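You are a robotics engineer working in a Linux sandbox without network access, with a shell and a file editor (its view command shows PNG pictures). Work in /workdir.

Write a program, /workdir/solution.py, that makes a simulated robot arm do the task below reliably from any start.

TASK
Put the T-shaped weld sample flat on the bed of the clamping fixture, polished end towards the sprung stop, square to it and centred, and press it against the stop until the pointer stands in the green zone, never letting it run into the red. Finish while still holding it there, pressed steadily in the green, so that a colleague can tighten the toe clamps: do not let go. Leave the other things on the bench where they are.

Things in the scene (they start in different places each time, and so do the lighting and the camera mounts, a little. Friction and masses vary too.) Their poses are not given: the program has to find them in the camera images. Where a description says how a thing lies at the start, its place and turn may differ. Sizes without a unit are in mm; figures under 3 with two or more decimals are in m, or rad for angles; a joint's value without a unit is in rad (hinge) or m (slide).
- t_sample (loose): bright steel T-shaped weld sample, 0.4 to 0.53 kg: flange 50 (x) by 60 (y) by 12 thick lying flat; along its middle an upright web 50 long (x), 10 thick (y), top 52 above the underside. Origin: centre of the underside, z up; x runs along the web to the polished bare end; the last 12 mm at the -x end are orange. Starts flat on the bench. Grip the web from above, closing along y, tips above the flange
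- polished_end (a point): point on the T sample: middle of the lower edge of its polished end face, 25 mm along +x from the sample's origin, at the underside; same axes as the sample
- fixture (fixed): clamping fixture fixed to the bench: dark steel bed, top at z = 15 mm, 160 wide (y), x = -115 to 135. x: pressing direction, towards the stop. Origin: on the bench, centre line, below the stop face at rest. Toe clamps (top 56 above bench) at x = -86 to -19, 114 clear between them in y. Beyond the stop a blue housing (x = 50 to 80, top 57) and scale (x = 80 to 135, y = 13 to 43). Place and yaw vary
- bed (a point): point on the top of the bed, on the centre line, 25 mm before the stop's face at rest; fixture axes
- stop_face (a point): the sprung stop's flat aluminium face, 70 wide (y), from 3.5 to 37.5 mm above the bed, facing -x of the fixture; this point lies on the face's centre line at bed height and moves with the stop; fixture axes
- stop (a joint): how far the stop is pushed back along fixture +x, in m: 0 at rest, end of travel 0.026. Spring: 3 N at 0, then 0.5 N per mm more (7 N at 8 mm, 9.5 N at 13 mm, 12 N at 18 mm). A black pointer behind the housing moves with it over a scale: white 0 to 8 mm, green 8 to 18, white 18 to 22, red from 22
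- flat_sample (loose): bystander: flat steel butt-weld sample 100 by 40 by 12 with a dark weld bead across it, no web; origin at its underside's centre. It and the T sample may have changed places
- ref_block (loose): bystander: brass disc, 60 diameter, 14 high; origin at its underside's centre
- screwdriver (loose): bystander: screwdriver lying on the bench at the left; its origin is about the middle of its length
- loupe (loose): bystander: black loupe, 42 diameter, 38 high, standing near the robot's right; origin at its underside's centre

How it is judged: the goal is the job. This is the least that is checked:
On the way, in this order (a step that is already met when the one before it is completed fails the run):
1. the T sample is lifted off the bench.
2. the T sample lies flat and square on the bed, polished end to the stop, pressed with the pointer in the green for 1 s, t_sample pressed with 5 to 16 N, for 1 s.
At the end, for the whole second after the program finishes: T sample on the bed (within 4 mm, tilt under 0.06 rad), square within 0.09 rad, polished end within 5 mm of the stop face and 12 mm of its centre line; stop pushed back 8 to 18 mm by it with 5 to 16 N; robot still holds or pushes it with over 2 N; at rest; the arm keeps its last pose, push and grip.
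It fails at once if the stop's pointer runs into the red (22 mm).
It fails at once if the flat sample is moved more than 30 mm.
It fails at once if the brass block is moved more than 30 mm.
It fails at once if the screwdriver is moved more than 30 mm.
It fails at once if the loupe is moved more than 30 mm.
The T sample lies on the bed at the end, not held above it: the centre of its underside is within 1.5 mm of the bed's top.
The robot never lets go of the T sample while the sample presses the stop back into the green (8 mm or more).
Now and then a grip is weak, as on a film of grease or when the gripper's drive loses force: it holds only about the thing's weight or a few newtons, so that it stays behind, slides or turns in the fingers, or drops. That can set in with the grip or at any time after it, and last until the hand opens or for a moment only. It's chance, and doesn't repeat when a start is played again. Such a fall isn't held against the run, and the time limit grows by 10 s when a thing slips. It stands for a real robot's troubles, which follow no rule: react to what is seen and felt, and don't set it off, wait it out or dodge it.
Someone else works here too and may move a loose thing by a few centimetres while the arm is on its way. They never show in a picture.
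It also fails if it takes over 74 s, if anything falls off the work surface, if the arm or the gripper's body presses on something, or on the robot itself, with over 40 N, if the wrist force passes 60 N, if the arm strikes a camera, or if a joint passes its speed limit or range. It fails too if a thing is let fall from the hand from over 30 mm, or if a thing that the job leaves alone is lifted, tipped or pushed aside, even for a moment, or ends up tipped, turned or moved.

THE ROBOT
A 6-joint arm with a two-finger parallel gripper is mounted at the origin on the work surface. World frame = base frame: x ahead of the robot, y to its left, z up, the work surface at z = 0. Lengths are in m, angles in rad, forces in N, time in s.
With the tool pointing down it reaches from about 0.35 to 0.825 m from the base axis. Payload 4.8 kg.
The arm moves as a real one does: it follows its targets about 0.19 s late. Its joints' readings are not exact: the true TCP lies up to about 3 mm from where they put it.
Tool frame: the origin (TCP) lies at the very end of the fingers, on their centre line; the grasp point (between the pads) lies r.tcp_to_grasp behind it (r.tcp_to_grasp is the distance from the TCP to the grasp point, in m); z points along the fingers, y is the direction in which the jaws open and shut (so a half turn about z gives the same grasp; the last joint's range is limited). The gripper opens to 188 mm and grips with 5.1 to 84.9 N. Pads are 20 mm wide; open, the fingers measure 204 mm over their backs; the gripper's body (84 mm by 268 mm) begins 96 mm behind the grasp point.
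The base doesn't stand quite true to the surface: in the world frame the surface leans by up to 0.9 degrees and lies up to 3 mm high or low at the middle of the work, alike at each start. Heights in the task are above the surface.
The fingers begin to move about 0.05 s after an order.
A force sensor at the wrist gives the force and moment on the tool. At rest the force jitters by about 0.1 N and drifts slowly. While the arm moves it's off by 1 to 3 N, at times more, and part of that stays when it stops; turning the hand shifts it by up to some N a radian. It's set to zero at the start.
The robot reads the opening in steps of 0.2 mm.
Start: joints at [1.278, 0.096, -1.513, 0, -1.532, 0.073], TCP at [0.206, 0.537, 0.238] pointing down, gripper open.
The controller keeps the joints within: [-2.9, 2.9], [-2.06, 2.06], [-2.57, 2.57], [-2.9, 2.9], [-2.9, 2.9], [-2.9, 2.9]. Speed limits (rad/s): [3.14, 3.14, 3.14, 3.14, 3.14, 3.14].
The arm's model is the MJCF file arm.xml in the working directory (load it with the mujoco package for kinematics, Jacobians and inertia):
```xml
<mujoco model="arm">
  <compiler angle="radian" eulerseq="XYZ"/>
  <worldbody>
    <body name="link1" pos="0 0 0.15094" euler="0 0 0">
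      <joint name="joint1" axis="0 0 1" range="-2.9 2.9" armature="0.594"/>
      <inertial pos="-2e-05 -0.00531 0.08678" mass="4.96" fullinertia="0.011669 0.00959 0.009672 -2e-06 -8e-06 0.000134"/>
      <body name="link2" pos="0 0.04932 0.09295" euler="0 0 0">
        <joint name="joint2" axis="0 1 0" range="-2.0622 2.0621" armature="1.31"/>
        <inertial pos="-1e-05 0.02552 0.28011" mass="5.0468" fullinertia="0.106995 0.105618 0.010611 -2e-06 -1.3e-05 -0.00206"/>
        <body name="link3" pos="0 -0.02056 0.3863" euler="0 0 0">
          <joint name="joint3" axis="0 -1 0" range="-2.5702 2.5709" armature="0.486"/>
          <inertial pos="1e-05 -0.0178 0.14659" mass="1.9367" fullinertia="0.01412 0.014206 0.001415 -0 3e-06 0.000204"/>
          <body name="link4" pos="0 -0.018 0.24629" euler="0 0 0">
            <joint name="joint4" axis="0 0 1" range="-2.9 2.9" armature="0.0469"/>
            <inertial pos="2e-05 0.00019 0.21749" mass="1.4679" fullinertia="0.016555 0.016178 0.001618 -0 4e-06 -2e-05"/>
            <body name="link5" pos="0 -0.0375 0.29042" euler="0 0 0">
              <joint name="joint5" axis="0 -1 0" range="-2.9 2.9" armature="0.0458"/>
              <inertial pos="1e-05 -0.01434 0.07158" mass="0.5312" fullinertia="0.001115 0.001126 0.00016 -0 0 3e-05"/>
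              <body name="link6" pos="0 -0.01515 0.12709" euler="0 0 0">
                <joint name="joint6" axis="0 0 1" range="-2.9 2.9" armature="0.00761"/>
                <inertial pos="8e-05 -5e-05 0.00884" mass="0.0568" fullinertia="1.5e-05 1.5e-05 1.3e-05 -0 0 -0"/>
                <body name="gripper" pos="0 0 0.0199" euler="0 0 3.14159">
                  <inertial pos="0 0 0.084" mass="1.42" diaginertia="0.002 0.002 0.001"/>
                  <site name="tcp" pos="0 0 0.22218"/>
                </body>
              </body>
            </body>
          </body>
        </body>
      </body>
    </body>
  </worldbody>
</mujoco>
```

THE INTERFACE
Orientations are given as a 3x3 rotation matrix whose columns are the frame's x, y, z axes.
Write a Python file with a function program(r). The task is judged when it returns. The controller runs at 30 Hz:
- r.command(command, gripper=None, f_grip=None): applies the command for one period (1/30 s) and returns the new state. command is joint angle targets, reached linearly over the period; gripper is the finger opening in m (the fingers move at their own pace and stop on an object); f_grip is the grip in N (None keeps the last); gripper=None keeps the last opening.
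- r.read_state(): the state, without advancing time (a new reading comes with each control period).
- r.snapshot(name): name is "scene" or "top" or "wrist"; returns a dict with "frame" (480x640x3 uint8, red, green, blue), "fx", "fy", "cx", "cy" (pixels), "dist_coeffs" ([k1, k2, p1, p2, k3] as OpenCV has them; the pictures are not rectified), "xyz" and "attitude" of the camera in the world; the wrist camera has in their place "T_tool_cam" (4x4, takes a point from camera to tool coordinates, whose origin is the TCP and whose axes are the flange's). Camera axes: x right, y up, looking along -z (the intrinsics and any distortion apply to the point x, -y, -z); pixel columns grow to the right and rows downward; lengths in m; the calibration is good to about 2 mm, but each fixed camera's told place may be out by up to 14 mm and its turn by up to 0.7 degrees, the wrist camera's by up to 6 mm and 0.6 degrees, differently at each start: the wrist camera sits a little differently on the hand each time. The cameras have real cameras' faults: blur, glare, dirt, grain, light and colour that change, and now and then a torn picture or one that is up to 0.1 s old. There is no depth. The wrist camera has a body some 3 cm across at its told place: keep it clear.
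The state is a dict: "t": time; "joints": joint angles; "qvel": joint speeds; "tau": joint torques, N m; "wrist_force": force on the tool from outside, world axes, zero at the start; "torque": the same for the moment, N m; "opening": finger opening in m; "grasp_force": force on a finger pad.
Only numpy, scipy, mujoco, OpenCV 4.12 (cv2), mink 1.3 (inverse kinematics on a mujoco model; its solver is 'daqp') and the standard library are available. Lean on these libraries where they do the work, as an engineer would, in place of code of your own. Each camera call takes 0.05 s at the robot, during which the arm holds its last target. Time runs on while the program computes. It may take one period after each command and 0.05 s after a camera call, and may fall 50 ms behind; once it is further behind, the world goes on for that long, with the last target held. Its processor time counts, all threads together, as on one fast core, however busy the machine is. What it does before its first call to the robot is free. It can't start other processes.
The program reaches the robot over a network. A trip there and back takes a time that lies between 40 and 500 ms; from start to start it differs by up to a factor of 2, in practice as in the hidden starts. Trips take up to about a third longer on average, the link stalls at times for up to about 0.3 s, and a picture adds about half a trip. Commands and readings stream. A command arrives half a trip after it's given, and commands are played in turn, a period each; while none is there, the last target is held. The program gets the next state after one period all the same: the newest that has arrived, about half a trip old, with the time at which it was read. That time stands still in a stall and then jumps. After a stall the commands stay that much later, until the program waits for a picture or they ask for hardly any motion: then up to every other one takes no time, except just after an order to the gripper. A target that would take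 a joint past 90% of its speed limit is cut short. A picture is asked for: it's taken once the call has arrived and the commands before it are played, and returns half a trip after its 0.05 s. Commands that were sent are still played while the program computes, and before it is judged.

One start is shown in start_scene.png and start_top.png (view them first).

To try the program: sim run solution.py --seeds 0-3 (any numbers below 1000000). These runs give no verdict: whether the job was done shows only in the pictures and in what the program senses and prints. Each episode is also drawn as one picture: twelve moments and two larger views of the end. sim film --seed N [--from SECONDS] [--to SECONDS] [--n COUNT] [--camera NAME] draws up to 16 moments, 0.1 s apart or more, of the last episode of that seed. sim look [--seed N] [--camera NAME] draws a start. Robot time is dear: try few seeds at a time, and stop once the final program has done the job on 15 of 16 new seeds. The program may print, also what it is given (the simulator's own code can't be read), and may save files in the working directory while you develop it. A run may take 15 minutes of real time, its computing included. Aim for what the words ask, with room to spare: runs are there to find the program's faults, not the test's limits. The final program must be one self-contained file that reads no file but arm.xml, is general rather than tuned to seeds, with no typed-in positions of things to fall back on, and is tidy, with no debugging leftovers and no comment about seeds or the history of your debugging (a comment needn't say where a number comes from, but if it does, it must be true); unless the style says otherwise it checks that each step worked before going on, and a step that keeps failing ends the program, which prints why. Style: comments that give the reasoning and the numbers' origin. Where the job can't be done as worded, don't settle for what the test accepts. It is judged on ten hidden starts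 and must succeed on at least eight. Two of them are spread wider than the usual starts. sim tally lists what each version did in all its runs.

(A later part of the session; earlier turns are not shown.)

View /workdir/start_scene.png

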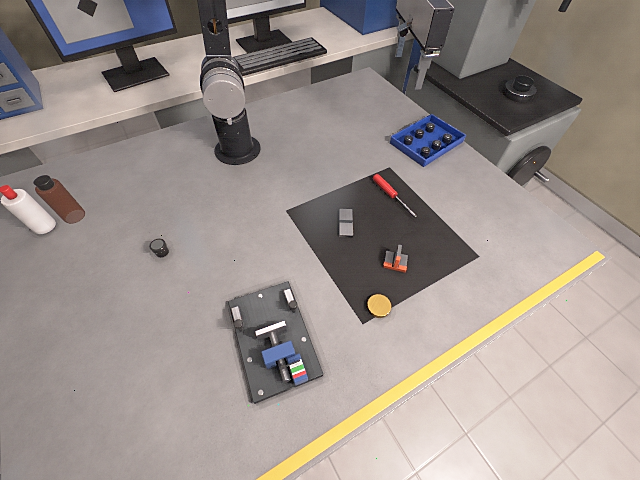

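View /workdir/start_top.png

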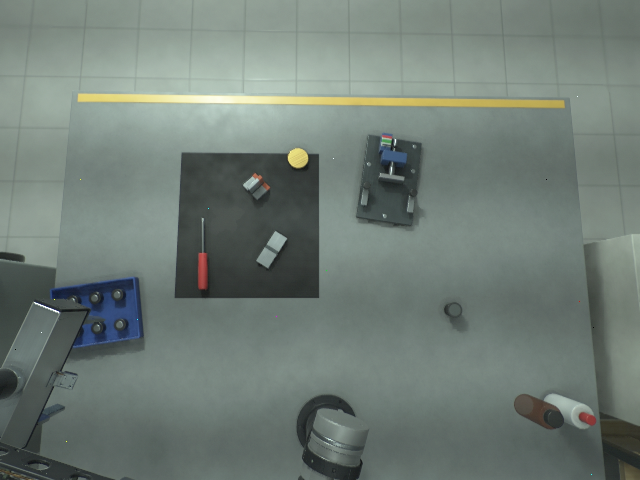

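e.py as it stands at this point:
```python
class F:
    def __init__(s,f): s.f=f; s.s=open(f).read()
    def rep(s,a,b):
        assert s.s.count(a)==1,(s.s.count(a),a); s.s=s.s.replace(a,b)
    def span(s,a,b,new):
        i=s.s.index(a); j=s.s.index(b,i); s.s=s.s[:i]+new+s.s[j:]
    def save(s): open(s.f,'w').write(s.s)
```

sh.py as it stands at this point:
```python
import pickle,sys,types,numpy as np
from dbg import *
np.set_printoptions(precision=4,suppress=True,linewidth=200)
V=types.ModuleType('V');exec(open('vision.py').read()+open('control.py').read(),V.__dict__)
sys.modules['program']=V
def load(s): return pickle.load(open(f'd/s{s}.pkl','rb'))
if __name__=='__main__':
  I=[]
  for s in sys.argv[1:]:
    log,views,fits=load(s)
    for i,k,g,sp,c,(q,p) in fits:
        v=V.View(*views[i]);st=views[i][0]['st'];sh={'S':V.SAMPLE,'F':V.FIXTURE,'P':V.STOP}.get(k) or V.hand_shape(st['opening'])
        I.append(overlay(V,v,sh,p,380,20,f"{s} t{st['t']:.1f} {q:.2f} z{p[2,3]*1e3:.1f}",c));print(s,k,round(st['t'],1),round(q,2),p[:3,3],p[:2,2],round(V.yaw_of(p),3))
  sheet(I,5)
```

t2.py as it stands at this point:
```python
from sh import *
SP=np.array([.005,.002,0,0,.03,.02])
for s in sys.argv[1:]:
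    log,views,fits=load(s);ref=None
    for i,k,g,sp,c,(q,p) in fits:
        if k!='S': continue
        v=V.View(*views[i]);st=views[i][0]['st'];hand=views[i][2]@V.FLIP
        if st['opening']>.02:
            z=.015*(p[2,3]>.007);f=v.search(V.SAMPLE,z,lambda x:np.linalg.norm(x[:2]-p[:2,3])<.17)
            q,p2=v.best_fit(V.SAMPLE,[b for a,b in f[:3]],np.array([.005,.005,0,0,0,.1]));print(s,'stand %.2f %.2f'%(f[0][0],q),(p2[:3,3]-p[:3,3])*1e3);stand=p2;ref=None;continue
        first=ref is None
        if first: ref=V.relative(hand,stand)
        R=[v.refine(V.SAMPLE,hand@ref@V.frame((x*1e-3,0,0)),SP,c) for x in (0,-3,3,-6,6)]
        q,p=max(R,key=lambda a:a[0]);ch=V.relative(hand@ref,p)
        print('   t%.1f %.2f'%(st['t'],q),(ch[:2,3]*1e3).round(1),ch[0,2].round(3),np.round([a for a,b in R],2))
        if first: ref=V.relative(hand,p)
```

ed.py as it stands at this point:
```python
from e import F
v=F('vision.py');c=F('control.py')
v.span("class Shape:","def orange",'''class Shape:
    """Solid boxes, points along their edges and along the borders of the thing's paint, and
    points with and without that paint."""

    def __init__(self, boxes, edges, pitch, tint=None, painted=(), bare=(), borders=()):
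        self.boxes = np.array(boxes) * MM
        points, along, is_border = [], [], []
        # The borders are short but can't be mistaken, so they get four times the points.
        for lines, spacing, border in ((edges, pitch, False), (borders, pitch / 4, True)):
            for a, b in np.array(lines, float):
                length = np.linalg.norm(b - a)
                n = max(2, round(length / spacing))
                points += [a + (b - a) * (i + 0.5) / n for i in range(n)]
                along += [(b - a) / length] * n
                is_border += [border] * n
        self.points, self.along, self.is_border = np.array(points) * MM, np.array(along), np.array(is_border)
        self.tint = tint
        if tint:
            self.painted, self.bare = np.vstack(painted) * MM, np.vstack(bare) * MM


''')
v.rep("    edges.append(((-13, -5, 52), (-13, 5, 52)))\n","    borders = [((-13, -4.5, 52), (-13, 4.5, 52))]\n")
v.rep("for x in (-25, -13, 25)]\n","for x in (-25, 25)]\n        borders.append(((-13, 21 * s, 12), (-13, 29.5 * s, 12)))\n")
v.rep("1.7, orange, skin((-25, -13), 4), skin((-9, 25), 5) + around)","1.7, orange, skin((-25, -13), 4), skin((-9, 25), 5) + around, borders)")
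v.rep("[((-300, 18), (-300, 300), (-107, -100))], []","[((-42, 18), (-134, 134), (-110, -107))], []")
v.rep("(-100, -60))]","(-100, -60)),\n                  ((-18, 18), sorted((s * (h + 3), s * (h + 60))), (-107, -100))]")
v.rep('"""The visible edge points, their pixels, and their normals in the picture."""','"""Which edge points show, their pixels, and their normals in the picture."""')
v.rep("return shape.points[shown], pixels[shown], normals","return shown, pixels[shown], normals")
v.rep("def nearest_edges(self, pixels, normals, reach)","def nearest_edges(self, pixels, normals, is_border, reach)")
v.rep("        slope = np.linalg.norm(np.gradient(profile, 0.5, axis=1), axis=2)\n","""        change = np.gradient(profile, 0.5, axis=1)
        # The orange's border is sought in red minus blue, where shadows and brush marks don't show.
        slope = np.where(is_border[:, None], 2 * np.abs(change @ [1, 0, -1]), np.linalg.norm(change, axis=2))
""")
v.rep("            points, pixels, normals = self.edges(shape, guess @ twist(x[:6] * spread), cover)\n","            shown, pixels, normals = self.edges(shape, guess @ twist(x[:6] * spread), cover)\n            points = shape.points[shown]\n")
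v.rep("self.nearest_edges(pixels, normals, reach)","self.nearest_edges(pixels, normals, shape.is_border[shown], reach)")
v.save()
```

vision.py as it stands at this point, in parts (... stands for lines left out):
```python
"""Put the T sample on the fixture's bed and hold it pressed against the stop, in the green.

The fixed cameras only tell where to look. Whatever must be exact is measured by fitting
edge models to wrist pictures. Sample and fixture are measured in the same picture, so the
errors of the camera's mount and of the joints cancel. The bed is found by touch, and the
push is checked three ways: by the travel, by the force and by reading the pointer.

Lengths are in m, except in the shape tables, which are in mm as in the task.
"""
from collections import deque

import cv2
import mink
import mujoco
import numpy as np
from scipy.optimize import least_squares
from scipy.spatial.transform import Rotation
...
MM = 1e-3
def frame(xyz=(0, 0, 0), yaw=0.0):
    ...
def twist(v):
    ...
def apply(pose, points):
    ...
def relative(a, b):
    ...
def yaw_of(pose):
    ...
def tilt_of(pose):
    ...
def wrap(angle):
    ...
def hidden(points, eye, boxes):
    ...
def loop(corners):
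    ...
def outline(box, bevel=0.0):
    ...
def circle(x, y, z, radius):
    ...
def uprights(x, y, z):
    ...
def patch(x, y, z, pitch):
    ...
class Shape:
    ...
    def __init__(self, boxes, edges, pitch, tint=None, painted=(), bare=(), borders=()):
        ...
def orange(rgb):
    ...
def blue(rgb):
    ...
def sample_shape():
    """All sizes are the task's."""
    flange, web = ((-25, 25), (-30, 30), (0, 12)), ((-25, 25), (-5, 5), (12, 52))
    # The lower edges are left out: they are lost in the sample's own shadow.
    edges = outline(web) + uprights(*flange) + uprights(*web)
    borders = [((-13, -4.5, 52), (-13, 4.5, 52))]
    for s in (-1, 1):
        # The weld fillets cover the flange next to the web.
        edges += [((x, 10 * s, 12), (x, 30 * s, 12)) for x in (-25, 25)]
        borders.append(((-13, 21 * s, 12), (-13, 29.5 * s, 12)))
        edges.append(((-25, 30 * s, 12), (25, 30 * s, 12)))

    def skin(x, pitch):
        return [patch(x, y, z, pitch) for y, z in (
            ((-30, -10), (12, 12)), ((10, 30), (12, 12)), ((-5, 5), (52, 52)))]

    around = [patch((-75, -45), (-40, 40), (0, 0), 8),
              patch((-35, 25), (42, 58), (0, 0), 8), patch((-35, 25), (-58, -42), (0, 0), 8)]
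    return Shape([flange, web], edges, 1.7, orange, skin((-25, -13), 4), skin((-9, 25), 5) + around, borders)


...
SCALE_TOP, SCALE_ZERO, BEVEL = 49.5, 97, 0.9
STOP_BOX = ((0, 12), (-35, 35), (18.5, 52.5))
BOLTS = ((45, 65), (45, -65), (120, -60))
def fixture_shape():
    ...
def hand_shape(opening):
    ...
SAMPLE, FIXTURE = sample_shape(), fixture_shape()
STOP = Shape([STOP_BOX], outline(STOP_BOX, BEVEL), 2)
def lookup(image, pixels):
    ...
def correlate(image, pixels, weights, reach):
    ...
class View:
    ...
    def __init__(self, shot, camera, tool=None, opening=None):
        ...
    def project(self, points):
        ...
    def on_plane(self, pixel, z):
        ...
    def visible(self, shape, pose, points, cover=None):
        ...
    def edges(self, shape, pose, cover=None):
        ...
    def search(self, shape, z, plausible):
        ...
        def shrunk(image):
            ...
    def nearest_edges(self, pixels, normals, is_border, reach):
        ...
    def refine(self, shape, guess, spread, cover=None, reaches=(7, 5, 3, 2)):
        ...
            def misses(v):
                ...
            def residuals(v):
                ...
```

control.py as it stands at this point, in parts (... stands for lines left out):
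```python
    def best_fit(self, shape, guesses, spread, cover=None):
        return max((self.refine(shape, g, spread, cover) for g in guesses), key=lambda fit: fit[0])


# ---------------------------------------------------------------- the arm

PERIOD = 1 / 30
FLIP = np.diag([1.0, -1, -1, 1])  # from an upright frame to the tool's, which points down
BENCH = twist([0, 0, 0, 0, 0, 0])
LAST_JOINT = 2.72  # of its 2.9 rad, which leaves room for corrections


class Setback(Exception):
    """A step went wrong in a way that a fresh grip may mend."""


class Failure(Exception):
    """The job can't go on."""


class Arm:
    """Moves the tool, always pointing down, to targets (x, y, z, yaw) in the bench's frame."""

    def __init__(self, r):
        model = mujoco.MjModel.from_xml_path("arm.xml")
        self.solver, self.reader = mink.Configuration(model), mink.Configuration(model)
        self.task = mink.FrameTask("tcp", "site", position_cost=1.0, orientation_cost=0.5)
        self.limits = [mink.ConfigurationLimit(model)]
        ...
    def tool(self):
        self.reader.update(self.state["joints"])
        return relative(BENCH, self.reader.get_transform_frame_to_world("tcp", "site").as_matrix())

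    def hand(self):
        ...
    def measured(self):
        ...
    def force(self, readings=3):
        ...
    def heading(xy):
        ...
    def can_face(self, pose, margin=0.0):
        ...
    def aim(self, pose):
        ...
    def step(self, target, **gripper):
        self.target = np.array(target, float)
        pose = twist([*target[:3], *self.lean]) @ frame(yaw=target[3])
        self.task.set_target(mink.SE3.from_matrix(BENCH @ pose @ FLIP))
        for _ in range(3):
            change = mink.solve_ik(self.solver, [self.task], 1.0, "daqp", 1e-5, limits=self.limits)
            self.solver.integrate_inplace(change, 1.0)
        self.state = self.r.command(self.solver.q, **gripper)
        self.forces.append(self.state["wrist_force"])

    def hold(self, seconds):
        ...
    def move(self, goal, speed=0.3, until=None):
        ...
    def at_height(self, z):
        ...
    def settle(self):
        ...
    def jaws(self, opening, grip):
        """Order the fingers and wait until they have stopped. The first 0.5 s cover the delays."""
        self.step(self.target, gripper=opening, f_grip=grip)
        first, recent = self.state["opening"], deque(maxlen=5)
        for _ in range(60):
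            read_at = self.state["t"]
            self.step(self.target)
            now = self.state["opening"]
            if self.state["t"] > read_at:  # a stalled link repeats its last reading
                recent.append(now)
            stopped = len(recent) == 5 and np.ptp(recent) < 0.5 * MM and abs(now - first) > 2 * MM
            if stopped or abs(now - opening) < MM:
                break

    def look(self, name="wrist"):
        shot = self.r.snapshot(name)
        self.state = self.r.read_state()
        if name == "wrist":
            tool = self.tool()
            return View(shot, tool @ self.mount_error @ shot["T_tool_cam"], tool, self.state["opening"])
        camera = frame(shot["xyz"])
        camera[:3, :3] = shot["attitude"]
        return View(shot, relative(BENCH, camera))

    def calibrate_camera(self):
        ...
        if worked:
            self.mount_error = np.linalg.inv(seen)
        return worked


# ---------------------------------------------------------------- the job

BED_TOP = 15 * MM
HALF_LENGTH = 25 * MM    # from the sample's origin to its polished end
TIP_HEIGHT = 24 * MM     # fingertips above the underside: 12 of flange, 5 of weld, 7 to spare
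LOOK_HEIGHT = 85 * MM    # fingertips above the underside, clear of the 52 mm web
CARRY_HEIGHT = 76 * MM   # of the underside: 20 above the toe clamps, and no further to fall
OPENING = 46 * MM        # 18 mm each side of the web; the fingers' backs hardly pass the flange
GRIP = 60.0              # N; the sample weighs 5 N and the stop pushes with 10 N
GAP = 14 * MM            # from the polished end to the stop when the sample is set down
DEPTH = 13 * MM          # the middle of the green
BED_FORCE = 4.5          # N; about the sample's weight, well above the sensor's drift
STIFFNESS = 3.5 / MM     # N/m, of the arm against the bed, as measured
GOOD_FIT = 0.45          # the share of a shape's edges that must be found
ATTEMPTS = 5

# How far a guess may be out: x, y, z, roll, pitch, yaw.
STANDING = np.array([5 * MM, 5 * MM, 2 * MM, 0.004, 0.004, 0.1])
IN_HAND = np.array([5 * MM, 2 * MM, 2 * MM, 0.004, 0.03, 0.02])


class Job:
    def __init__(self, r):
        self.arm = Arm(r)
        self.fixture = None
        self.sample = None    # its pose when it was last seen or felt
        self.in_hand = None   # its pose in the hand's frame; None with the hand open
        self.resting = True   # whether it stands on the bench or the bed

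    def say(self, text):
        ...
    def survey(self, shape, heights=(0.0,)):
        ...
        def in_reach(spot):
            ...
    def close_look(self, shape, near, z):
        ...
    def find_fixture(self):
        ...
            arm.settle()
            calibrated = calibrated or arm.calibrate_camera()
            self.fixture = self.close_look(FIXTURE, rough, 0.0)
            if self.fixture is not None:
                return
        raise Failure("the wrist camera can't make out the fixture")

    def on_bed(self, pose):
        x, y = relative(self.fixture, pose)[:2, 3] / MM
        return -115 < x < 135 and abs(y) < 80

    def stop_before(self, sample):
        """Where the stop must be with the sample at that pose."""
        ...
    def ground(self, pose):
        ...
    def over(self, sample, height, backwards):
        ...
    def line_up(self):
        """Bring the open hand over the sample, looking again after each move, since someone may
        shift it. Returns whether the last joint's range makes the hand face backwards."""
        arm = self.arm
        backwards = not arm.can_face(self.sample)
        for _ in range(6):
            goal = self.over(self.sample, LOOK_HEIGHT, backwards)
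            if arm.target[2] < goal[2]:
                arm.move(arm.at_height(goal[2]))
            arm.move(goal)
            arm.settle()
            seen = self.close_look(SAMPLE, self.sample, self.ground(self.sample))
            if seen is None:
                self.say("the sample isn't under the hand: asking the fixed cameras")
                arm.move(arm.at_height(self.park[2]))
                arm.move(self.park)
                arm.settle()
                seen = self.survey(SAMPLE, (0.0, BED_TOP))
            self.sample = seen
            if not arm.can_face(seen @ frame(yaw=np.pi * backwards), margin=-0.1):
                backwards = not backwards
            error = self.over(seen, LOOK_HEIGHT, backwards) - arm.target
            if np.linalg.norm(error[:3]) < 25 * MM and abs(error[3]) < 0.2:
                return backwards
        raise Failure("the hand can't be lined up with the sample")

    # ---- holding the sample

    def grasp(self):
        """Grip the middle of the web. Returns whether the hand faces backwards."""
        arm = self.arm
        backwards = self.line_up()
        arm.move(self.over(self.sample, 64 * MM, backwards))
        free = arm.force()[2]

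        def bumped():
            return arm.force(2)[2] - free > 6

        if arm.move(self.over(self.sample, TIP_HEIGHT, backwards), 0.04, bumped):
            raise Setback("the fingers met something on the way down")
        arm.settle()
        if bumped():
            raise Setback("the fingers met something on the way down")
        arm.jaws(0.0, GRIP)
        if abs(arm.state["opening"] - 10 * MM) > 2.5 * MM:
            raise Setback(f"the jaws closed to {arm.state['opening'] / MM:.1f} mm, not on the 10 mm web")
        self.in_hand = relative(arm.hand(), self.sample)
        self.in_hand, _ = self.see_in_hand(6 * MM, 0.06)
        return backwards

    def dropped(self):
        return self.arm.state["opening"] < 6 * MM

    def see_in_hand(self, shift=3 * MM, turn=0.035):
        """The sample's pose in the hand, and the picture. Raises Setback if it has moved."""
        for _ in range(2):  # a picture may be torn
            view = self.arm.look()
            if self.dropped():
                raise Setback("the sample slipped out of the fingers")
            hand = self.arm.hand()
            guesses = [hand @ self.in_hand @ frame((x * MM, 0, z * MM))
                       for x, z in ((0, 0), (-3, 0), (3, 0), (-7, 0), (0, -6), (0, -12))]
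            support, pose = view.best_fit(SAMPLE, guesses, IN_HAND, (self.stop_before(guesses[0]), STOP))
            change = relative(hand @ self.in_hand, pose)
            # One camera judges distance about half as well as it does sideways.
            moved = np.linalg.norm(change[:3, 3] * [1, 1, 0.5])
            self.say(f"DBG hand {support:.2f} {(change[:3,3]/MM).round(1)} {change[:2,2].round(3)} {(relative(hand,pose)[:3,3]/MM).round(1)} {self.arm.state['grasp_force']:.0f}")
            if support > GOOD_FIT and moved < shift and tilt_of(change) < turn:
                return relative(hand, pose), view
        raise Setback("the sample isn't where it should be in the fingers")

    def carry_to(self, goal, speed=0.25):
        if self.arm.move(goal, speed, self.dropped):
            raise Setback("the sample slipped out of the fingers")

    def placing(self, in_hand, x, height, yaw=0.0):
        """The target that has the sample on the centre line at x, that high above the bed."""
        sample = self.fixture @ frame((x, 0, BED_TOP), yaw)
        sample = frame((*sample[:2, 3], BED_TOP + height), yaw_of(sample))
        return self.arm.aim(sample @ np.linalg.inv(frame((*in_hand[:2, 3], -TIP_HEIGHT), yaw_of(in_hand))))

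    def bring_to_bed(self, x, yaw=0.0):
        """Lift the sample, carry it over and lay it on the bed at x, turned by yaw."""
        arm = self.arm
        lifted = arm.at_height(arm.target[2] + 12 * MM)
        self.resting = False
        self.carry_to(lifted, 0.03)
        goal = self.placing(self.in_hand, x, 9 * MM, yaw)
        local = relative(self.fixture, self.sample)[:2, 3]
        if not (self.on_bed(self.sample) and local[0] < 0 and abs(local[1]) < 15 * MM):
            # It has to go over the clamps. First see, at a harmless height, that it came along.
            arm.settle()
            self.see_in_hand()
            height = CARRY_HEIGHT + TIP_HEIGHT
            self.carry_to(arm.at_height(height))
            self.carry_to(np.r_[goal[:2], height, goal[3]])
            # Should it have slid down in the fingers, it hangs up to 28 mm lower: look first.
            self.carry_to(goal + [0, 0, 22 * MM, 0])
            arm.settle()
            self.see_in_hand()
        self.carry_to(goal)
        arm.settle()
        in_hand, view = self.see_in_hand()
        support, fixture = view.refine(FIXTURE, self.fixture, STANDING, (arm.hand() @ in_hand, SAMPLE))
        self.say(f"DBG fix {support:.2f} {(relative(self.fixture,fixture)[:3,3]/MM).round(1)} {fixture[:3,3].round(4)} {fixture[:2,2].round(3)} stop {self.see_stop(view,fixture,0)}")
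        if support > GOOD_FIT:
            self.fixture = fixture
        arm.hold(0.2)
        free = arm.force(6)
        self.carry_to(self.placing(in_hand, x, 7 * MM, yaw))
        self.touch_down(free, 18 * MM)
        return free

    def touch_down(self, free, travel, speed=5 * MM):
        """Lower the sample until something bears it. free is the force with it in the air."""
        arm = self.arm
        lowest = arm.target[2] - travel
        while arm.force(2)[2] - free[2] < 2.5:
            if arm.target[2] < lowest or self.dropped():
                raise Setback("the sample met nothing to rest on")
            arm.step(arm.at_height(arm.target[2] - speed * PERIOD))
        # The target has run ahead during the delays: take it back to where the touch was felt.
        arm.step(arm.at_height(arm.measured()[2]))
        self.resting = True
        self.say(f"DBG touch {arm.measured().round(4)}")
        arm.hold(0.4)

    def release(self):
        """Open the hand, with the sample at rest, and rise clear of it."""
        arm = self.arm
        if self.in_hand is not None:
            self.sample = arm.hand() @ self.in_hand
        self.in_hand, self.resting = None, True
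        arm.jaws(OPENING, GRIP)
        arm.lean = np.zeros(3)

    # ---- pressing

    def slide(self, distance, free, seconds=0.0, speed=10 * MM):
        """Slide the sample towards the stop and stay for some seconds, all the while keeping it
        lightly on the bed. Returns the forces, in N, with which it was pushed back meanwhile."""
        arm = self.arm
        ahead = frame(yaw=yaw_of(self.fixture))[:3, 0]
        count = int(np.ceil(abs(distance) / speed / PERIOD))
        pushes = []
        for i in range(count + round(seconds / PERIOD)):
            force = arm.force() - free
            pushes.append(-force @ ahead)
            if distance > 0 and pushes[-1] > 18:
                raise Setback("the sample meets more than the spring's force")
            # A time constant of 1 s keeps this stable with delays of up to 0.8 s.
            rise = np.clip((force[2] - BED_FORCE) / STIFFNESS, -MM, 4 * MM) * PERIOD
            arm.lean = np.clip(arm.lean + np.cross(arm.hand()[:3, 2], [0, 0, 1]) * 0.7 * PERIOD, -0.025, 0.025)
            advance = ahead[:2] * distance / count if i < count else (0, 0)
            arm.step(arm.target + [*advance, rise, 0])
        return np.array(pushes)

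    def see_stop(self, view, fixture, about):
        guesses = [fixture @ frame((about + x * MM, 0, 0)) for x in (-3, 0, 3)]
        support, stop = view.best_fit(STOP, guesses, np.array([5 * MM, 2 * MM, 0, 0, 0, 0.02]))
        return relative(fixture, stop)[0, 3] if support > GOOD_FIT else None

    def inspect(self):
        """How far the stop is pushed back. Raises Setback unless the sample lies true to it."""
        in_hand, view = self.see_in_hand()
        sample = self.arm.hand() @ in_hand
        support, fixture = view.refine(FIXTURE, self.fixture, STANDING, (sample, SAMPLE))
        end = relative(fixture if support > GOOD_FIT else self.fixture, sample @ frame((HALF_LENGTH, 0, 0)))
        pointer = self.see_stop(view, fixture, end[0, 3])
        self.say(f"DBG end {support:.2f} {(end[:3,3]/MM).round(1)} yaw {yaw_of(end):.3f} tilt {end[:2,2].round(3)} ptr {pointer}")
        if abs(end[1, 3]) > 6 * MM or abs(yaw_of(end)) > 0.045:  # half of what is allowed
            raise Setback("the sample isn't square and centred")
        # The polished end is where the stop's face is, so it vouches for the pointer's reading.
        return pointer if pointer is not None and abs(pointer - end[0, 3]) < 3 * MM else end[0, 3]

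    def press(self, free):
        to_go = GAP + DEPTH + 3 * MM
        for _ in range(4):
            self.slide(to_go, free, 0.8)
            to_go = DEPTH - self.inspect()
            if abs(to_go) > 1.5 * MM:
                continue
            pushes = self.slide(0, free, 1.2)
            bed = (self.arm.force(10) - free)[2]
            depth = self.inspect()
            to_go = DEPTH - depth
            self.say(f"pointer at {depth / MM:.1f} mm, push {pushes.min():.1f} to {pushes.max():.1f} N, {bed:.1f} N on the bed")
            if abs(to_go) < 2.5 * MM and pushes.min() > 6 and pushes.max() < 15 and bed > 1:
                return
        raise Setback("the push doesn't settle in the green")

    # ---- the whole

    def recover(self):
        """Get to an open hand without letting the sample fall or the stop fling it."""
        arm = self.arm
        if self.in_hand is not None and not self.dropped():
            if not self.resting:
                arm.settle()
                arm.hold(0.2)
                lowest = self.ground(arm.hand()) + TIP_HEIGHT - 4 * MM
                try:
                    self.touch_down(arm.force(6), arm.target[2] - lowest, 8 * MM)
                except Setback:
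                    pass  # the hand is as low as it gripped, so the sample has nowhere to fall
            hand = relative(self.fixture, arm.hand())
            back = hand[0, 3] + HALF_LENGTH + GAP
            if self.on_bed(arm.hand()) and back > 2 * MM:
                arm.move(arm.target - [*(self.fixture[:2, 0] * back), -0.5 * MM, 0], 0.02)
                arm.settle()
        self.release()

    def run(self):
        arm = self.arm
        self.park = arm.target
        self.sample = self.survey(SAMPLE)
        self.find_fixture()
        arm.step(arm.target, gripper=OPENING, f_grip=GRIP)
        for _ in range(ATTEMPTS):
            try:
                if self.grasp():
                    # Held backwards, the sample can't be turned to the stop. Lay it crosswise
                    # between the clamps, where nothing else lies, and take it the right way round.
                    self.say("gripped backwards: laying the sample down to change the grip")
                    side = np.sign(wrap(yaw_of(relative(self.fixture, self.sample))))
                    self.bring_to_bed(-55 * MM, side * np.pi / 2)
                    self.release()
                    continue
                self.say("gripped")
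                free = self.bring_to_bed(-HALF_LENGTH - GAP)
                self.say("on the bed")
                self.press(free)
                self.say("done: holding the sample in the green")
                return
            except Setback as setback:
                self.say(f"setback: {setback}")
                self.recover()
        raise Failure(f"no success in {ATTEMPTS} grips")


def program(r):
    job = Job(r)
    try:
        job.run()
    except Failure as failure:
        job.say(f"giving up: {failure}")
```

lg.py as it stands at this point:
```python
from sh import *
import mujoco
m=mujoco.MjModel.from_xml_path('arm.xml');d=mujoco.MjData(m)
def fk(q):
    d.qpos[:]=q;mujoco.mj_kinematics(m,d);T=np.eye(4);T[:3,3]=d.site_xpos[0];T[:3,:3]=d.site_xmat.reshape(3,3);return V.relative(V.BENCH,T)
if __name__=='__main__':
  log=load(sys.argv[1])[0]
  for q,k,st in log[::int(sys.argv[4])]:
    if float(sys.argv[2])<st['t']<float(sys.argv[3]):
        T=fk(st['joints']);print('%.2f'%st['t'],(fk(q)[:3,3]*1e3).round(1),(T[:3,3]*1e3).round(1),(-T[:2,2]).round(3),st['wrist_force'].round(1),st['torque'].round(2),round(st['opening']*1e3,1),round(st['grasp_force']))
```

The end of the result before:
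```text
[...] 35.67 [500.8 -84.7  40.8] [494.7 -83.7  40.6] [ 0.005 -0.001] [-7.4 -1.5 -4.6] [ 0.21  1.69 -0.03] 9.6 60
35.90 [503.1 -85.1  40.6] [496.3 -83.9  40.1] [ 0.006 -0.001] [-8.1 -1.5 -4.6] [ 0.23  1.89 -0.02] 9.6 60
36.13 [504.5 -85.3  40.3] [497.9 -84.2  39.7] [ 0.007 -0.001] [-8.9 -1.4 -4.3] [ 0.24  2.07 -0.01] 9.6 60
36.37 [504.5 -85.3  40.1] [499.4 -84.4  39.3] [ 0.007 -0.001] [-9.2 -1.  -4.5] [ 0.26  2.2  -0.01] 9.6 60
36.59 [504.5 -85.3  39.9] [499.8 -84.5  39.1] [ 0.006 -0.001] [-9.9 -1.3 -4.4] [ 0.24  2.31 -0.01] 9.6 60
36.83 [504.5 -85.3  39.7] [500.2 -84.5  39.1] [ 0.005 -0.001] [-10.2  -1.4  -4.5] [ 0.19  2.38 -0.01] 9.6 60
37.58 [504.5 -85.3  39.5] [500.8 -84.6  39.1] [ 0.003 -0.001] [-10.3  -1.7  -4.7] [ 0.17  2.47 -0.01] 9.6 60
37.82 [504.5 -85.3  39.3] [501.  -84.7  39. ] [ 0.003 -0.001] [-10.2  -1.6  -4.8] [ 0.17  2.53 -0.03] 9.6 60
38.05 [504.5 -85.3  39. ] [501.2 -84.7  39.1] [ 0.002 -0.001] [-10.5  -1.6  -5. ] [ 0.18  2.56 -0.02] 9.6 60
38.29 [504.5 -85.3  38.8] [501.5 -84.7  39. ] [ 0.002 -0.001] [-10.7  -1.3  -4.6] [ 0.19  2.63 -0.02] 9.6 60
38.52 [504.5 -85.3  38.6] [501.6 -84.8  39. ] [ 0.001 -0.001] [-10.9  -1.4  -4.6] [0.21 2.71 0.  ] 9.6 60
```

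```bash
cd /workdir; cat > ed.py <<'E'
from e import F
v=F('vision.py');c=F('control.py')
v.rep("push is checked three ways: by the travel, by the force and by reading the pointer.","push is checked three ways: by where the stop is seen, by where the sample is seen, and by\nthe force. (The pointer itself is at the very rim of the wrist picture, so it isn't used.)")
v.rep("edges = outline(web)","edges = outline(web, 0.3)")
v.rep("((x, 10 * s, 12), (x, 30 * s, 12)) for x in (-25, 25)","((x, 10 * s, 12), (x, 29.7 * s, 12)) for x in (-24.7, 24.7)")
v.rep("((-25, 30 * s, 12), (25, 30 * s, 12))","((-25, 29.7 * s, 12), (25, 29.7 * s, 12))")
v.rep('"""All sizes are the task\'s."""','"""The task\'s sizes, with the top edges 0.3 mm further in for their bevel."""')
c.rep("BENCH = twist([0, 0, 0, 0, 0, 0])\n","")
c.rep('relative(BENCH, self.reader.get_transform_frame_to_world("tcp", "site").as_matrix())','self.reader.get_transform_frame_to_world("tcp", "site").as_matrix()')
c.rep("BENCH @ pose @ FLIP","pose @ FLIP");c.rep("relative(BENCH, camera)","camera")
c.rep(" in the bench's frame.",".")
c.rep(" The first 0.5 s cover the delays.","")
c.span("BED_TOP = 15","class Job:",'''# Heights count from z = 0: the bench and the bed were seen and felt within 3 mm of where
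# that puts them, and every clearance below is larger.
BED_TOP = 15 * MM
HALF_LENGTH = 25 * MM    # from the sample's origin to its polished end
TIP_HEIGHT = 24 * MM     # fingertips above the underside: 12 of flange, about 5 of weld, 7 to spare
LOOK_HEIGHT = 85 * MM    # fingertips above the underside, clear of the 52 mm web
CARRY_HEIGHT = 76 * MM   # of the underside: 20 above the toe clamps, and no further to fall
OPENING = 46 * MM        # 18 mm each side of the web; the fingers' backs hardly pass the flange
GRIP = 60.0              # N; the sample weighs 5 N and the stop pushes with 10 N
GAP = 14 * MM            # from the stop when setting down; the arm strays up to 6 mm on its way
DEPTH = 13 * MM          # the middle of the green
BED_FORCE = (5.0, 9.0)   # N; the bed bears the whole sample, yet adds little friction
STIFFNESS = 3.5 / MM     # N/m, of the arm against the bed, as measured
GOOD_FIT = 0.5           # the share of a shape's edges to be found; true fits find about 0.9
ATTEMPTS = 6

# How far a guess may be out: x, y, z, roll, pitch, yaw.
STANDING = np.array([5 * MM, 5 * MM, 1 * MM, 0.003, 0.003, 0.1])
IN_HAND = np.array([5 * MM, 2 * MM, 1 * MM, 0.003, 0.03, 0.02])
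ON_ITS_ROD = np.array([5 * MM, 2 * MM, 0, 0, 0, 0.02])


def track(view, expected, cover):
    """Fit the held sample. Returns the fit's support, its pose, and how far it has shifted."""
    support, pose = view.refine(SAMPLE, expected, IN_HAND, cover)
    slips = ((-4, 0), (4, 0), (-9, 0), (0, -6), (0, -12))
    rival = view.best_fit(SAMPLE, [expected @ frame((x * MM, 0, z * MM)) for x, z in slips], IN_HAND, cover)
    if rival[0] > support + 0.08:  # a wrong fit can win by a few edge points, but hardly by more
        support, pose = rival
    # Along the line of sight a fit wanders by some 3 mm with the light on the bevels. That
    # part counts for little in the shift, and is taken out of the pose.
    offset, sight = pose[:3, 3] - expected[:3, 3], pose[:3, 3] - view.eye
    pose[:3, 3] -= sight * offset[2] / sight[2]
    return support, pose, np.hypot(np.linalg.norm(pose[:3, 3] - expected[:3, 3]), 0.3 * offset[2])


''')
c.rep('''            seen = self.close_look(SAMPLE, self.sample, self.ground(self.sample))
''','''            seen = self.close_look(SAMPLE, self.sample, goal[2] - LOOK_HEIGHT)
''')
c.rep("if np.linalg.norm(error[:3]) < 25 * MM and abs(error[3]) < 0.2:","if np.linalg.norm(error[:2]) < 25 * MM and abs(error[2]) < MM and abs(error[3]) < 0.2:")
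c.span("    # ---- holding the sample","def program",'''    # ---- holding the sample

    def lower(self, lowest, speed, limit):
        """Go down until the upward force passes the limit (True) or the tips reach lowest."""
        arm = self.arm
        while arm.force(2)[2] < limit:
            if arm.target[2] <= lowest:
                arm.settle()
                if arm.force(2)[2] < limit:
                    return False
                break
            arm.step(arm.at_height(max(lowest, arm.target[2] - speed * PERIOD)))
        # The target has run ahead during the delays: take it back to where the touch was felt.
        arm.move(arm.at_height(arm.measured()[2]))
        return True

    def dropped(self):
        return self.arm.state["opening"] < 6 * MM

    def grip_is_weak(self):
        return self.arm.state["grasp_force"] < 0.7 * GRIP

    def grasp(self):
        """Grip the web. Returns whether the hand faces backwards."""
        arm = self.arm
        backwards = self.line_up()
        free = arm.force()
        arm.move(self.over(self.sample, 58 * MM, backwards))
        # Should a finger land on the web, half a second's delay at this speed makes 35 N.
        if self.lower(self.ground(self.sample) + TIP_HEIGHT, 20 * MM, free[2] + 6):
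            raise Setback("the fingers met something on the way down")
        for _ in range(3):
            arm.jaws(0.0, GRIP)
            if abs(arm.state["opening"] - 10 * MM) > 2.5 * MM:
                raise Setback(f"the jaws closed to {arm.state['opening'] / MM:.1f} mm, not on the 10 mm web")
            if not self.grip_is_weak():
                break
            self.say(f"the pads press with only {arm.state['grasp_force']:.0f} N: gripping afresh")
            arm.jaws(24 * MM, GRIP)
        else:
            raise Setback("the grip stays weak")
        self.in_hand = frame((relative(arm.hand(), self.sample)[0, 3], 0, -TIP_HEIGHT), np.pi * backwards)
        self.in_hand, _ = self.see_in_hand(6 * MM, 0.06)
        return backwards

    def see_in_hand(self, shift=3 * MM, turn=0.04):
        """The sample's pose in the hand, and the picture. Raises Setback if the grip has failed."""
        for _ in range(2):  # a picture may be torn
            view = self.arm.look()
            if self.dropped():
                raise Setback("the sample slipped out of the fingers")
            if self.grip_is_weak():
                raise Setback("the grip has lost its force")
            expected = self.arm.hand() @ self.in_hand
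            support, pose, moved = track(view, expected, (self.stop_before(expected), STOP))
            turned = tilt_of(relative(expected, pose))
            self.say(f"DBG hand {support:.2f} {moved/MM:.1f} {turned:.3f}")
            if support > GOOD_FIT and moved < shift and turned < turn:
                return relative(self.arm.hand(), pose), view
        raise Setback(f"the sample has moved in the fingers ({moved / MM:.1f} mm, {turned:.2f} rad, "
                      f"{support:.0%} of its edges found)")

    def carry_to(self, goal, speed=0.25):
        if self.arm.move(goal, speed, self.dropped):
            raise Setback("the sample slipped out of the fingers")

    def placing(self, in_hand, x, height, yaw):
        """The target that has the sample on the centre line at x, that high above the bed."""
        sample = self.fixture @ frame((x, 0, BED_TOP), yaw)
        sample = frame((*sample[:2, 3], BED_TOP + height), yaw_of(sample))
        return self.arm.aim(sample @ np.linalg.inv(frame(in_hand[:3, 3], yaw_of(in_hand))))

    def bring_to_bed(self, x, yaw=0.0):
        """Lift the sample, carry it over and lay it on the bed at x, turned by yaw. Returns the
        force read with it hanging just above: the sensor's zero for what follows."""
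        arm = self.arm
        self.resting = False
        self.carry_to(arm.at_height(arm.target[2] + 12 * MM), 0.03)
        goal = self.placing(self.in_hand, x, 8 * MM, yaw)
        local = relative(self.fixture, self.sample)[:2, 3]
        if not (self.on_bed(self.sample) and local[0] < 0 and abs(local[1]) < 15 * MM):
            # It has to go over the clamps. First see, at a harmless height, that it came along.
            arm.settle()
            self.see_in_hand()
            height = CARRY_HEIGHT + TIP_HEIGHT
            self.carry_to(arm.at_height(height))
            self.carry_to(np.r_[goal[:2], height, goal[3]])
            arm.hold(0.2)  # the arm's lag, or it would cut the corner
            # Should it have slid down in the fingers, it hangs up to 28 mm lower: look first.
            self.carry_to(goal + [0, 0, 22 * MM, 0])
            arm.settle()
            self.see_in_hand()
        self.carry_to(goal, 0.06)
        arm.settle()
        in_hand, view = self.see_in_hand()
        self.see_fixture(view, arm.hand() @ in_hand)
        arm.hold(0.2)
        free = arm.force(6)
        self.carry_to(self.placing(in_hand, x, 6 * MM, yaw))
        if not self.lower(BED_TOP + TIP_HEIGHT - 8 * MM, 5 * MM, free[2] + 2.5):
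            raise Setback("the bed can't be felt through the sample")
        self.resting = True
        self.say(f"DBG touch {arm.measured().round(4)}")
        return free

    def release(self):
        """Open the hand. The sample must be at rest, and off the stop."""
        arm = self.arm
        if self.in_hand is not None:
            self.sample = arm.hand() @ self.in_hand
        self.in_hand, self.resting = None, True
        arm.jaws(OPENING, GRIP)
        arm.lean = np.zeros(3)

    # ---- pressing

    def push(self, free):
        """The force against the pressing direction, and the force from the bed."""
        force = self.arm.force() - free
        return -force[:2] @ self.fixture[:2, 0], force[2]

    def slide(self, distance, seconds, free):
        """Slide the sample towards the stop at 10 mm/s and stay for some seconds, all the while
        keeping it level and on the bed. Returns the pushing forces on the way."""
        arm = self.arm
        count = int(np.ceil(abs(distance) / (10 * MM * PERIOD)))
        pushes = []
        for i in range(count + round(seconds / PERIOD)):
            push, bed = self.push(free)
            pushes.append(push)
            if distance > 0 and push > 16:
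                raise Setback("the sample meets more than the spring's force")
            # The joints stick and then give, so the force gets a band rather than a set value.
            # Both corrections take a second or more, which is slow against the delays.
            rise = np.clip((bed - np.clip(bed, *BED_FORCE)) / STIFFNESS, -2 * MM, 1.5 * MM) * PERIOD
            askew = np.cross(arm.hand()[:3, 2], [0, 0, 1])
            arm.lean = np.clip(arm.lean + 0.7 * askew * PERIOD, -0.025, 0.025)
            advance = self.fixture[:2, 0] * distance / count if i < count else (0, 0)
            arm.step(arm.target + [*advance, rise, 0])
        return np.array(pushes)

    def inspect(self):
        """How far the stop is pushed back. Raises Setback unless the sample lies true to it."""
        in_hand, view = self.see_in_hand()
        sample = self.arm.hand() @ in_hand
        self.see_fixture(view, sample)
        end = relative(self.fixture, sample @ frame((HALF_LENGTH, 0, 0)))
        if abs(end[1, 3]) > 6 * MM or abs(yaw_of(end)) > 0.045:  # half of what is allowed
            raise Setback("the sample isn't square and centred")
        guesses = [self.stop_before(sample) @ frame((x * MM, 0, 0)) for x in (-3, 0, 3)]
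        support, stop = view.best_fit(STOP, guesses, ON_ITS_ROD)
        travel = relative(self.fixture, stop)[0, 3]
        self.say(f"DBG end {support:.2f} {(end[:3,3]/MM).round(1)} yaw {yaw_of(end):.3f} tilt {end[:2,2].round(3)} stop {travel/MM:.1f}")
        # The polished end touches the stop's face, so it stands in when glare hides the stop.
        return (travel + end[0, 3]) / 2 if support > GOOD_FIT else end[0, 3]

    def press(self, free):
        to_go = GAP + DEPTH + 3 * MM  # the arm gives at least 3 mm under the spring's force
        for _ in range(5):
            self.slide(to_go, 1.2, free)
            to_go = DEPTH - self.inspect()
            if abs(to_go) > 1.5 * MM:
                continue
            pushes = self.slide(0, 1.2, free)
            to_go = DEPTH - self.inspect()
            self.arm.hold(0.1)  # a last feel, in case the grip gave way during the picture
            push, bed = self.push(free)
            pushes = np.r_[pushes, push]
            self.say(f"stop at {(DEPTH - to_go) / MM:.1f} mm, pushed with {pushes.min():.1f} to "
                     f"{pushes.max():.1f} N, {bed:.1f} N on the bed")
            # The spring gives 9.5 N at 13 mm; the bed's friction and the sensor add or take some.
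            steady = 6 < pushes.min() and pushes.max() < 15 and np.ptp(pushes) < 2
            if abs(to_go) < 2.5 * MM and steady and bed > 2.5 and not self.grip_is_weak():
                return
        raise Setback("the push doesn't settle in the green")

    # ---- the whole

    def recover(self):
        """Get to an open hand without letting the sample fall or the stop fling it."""
        arm = self.arm
        if self.in_hand is not None and not self.resting and not self.dropped():
            # If nothing is felt, the hand ends lower than it gripped: nothing is left to fall.
            arm.settle()
            arm.hold(0.2)
            self.lower(self.ground(arm.hand()) + TIP_HEIGHT - 3 * MM, 10 * MM, arm.force(6)[2] + 3)
        back = relative(self.fixture, arm.hand())[0, 3] + HALF_LENGTH + GAP
        if self.in_hand is not None and self.resting and self.on_bed(arm.hand()) and back > 0:
            arm.move(arm.target - [*(self.fixture[:2, 0] * (back + 5 * MM)), 0, 0], 0.025)
            arm.hold(0.5)
            if relative(self.fixture, arm.hand() @ self.in_hand)[0, 3] + HALF_LENGTH > 2 * MM:
                raise Failure("the sample can't be drawn back from the stop, so it isn't let go")
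        self.release()

    def run(self):
        arm = self.arm
        self.sample = self.survey(SAMPLE)
        self.find_fixture()
        arm.step(arm.target, gripper=OPENING, f_grip=GRIP)
        for _ in range(ATTEMPTS):
            try:
                backwards = self.grasp()
                if backwards:
                    # Held so, the sample can't be turned to the stop. Lay it crosswise between
                    # the clamps, where nothing else lies, and take it the right way round.
                    self.say("gripped backwards: laying the sample down to change the grip")
                    side = np.copysign(1, yaw_of(relative(self.fixture, self.sample)))
                    self.bring_to_bed(-55 * MM, side * np.pi / 2)
                    self.release()
                    continue
                self.say("gripped")
                free = self.bring_to_bed(-HALF_LENGTH - GAP)
                self.say("on the bed")
                self.press(free)
                self.say("done: holding the sample in the green")
                return
            except Setback as setback:
                self.say(f"setback: {setback}")
                self.recover()
        raise Failure(f"no success in {ATTEMPTS} grips")


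''')
c.rep("        self.fixture = None\n","        self.park = self.arm.target  # at its start the arm is out of the fixed cameras' way\n        self.fixture = None\n")
c.rep('''    def on_bed(''','''    def see_fixture(self, view, sample):
        """Measure the fixture afresh in a picture of the held sample, if it shows well enough."""
        support, pose = view.refine(FIXTURE, self.fixture, STANDING, (sample, SAMPLE))
        self.say(f"DBG fix {support:.2f} {(relative(self.fixture,pose)[:3,3]/MM).round(1)} z {pose[2,3]/MM:.1f} {pose[:2,2].round(3)}")
        if support > GOOD_FIT and np.linalg.norm(pose[:3, 3] - self.fixture[:3, 3]) < 6 * MM:
            self.fixture = pose

    def on_bed(''')
v.save();c.save()
l=F('lg.py');l.rep("V.relative(V.BENCH,T)","T");l.save()
E
python ed.py; cat > t2.py <<'E'
from sh import *
for s in sys.argv[1:]:
    log,views,fits=load(s);ref=None
    for i,k,g,sp,c,(q,p) in fits:
        if k!='S': continue
        v=V.View(*views[i]);st=views[i][0]['st'];hand=views[i][2]@V.FLIP
        if st['opening']>.02:
            stand=p;ref=None;print('\n',s,end=': ');continue
        first=ref is None
        if first: r=V.relative(hand,stand);ref=V.frame((r[0,3],0,-.024),np.pi*(r[0,0]<0))
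        q,p,m=V.track(v,hand@ref,c)
        print('t%.0f %.2f %.1f %.3f'%(st['t'],q,m*1e3,V.tilt_of(V.relative(hand@ref,p))),end=' | ')
        if first: ref=V.relative(hand,p)
E
python t2.py 0 1 2 3 4 5 6 7
```

```text

 0: t13 0.88 1.0 0.012 | t15 0.85 0.7 0.008 | t18 0.95 0.3 0.016 | t20 0.96 0.2 0.011 | t27 0.94 0.1 0.013 | t29 0.95 0.1 0.012 | t31 0.95 0.2 0.012 | 
 1: t12 0.98 0.7 0.011 | t13 0.95 0.5 0.005 | t17 0.88 0.3 0.004 | t19 0.91 0.4 0.001 | t25 0.93 0.3 0.009 | t27 0.95 0.4 0.012 | t29 0.94 0.4 0.010 | 
 2: t12 0.95 0.8 0.005 | t14 0.90 0.6 0.008 | t18 0.96 0.9 0.004 | t19 0.86 0.8 0.003 | t26 0.95 0.9 0.003 | t28 0.95 0.9 0.001 | t30 0.95 0.9 0.002 | 
 3: 
 3: t15 0.94 0.4 0.012 | t16 0.97 0.2 0.002 | t20 0.89 0.3 0.005 | t22 0.88 0.1 0.004 | 
 3: t33 0.93 0.8 0.006 | t36 0.90 0.1 0.011 | t43 0.90 0.5 0.006 | t45 0.89 0.5 0.006 | t45 0.89 0.5 0.007 | 
 3: t53 0.85 1.3 0.003 | t55 0.90 0.1 0.001 | t62 0.89 0.1 0.001 | t64 0.89 0.1 0.001 | 
 4: t13 0.97 0.9 0.019 | t14 0.95 3.4 0.005 | t15 0.96 3.4 0.006 | 
 4: t22 0.98 1.0 0.019 | t24 0.98 0.6 0.000 | t28 0.93 1.0 0.012 | t29 0.94 1.0 0.012 | 
 4: t39 0.93 1.9 0.006 | t42 0.98 0.3 0.003 | t49 0.97 0.5 0.001 | t49 0.98 0.4 0.001 | 
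 4: t57 0.90 1.9 0.005 | t59 0.91 0.5 0.001 | t67 0.96 0.4 0.001 | t67 0.96 0.4 0.001 | t69 0.96 0.5 0.003 | t70 0.97 0.5 0.004 | 
 4: t78 0.94 1.9 0.007 | t80 0.94 6.0 0.009 | t81 0.94 6.0 0.009 | 
 5: t13 0.96 0.4 0.004 | t14 0.93 0.3 0.002 | t18 0.94 0.4 0.014 | t19 0.96 0.5 0.014 | t27 0.97 0.6 0.009 | t28 0.98 0.7 0.013 | 
 6: t12 0.92 0.7 0.009 | t14 0.92 0.5 0.002 | t18 0.98 0.6 0.011 | t19 0.97 0.4 0.006 | t26 0.98 0.6 0.012 | t28 0.98 0.6 0.010 | 
 7: t11 0.91 1.8 0.012 | t13 0.88 0.5 0.004 | t16 0.95 0.9 0.008 | t18 0.94 0.9 0.007 | 
 7: t28 0.91 0.7 0.013 | t30 0.93 1.3 0.015 | t37 0.91 0.9 0.007 | t39 0.89 1.0 0.008 |
```

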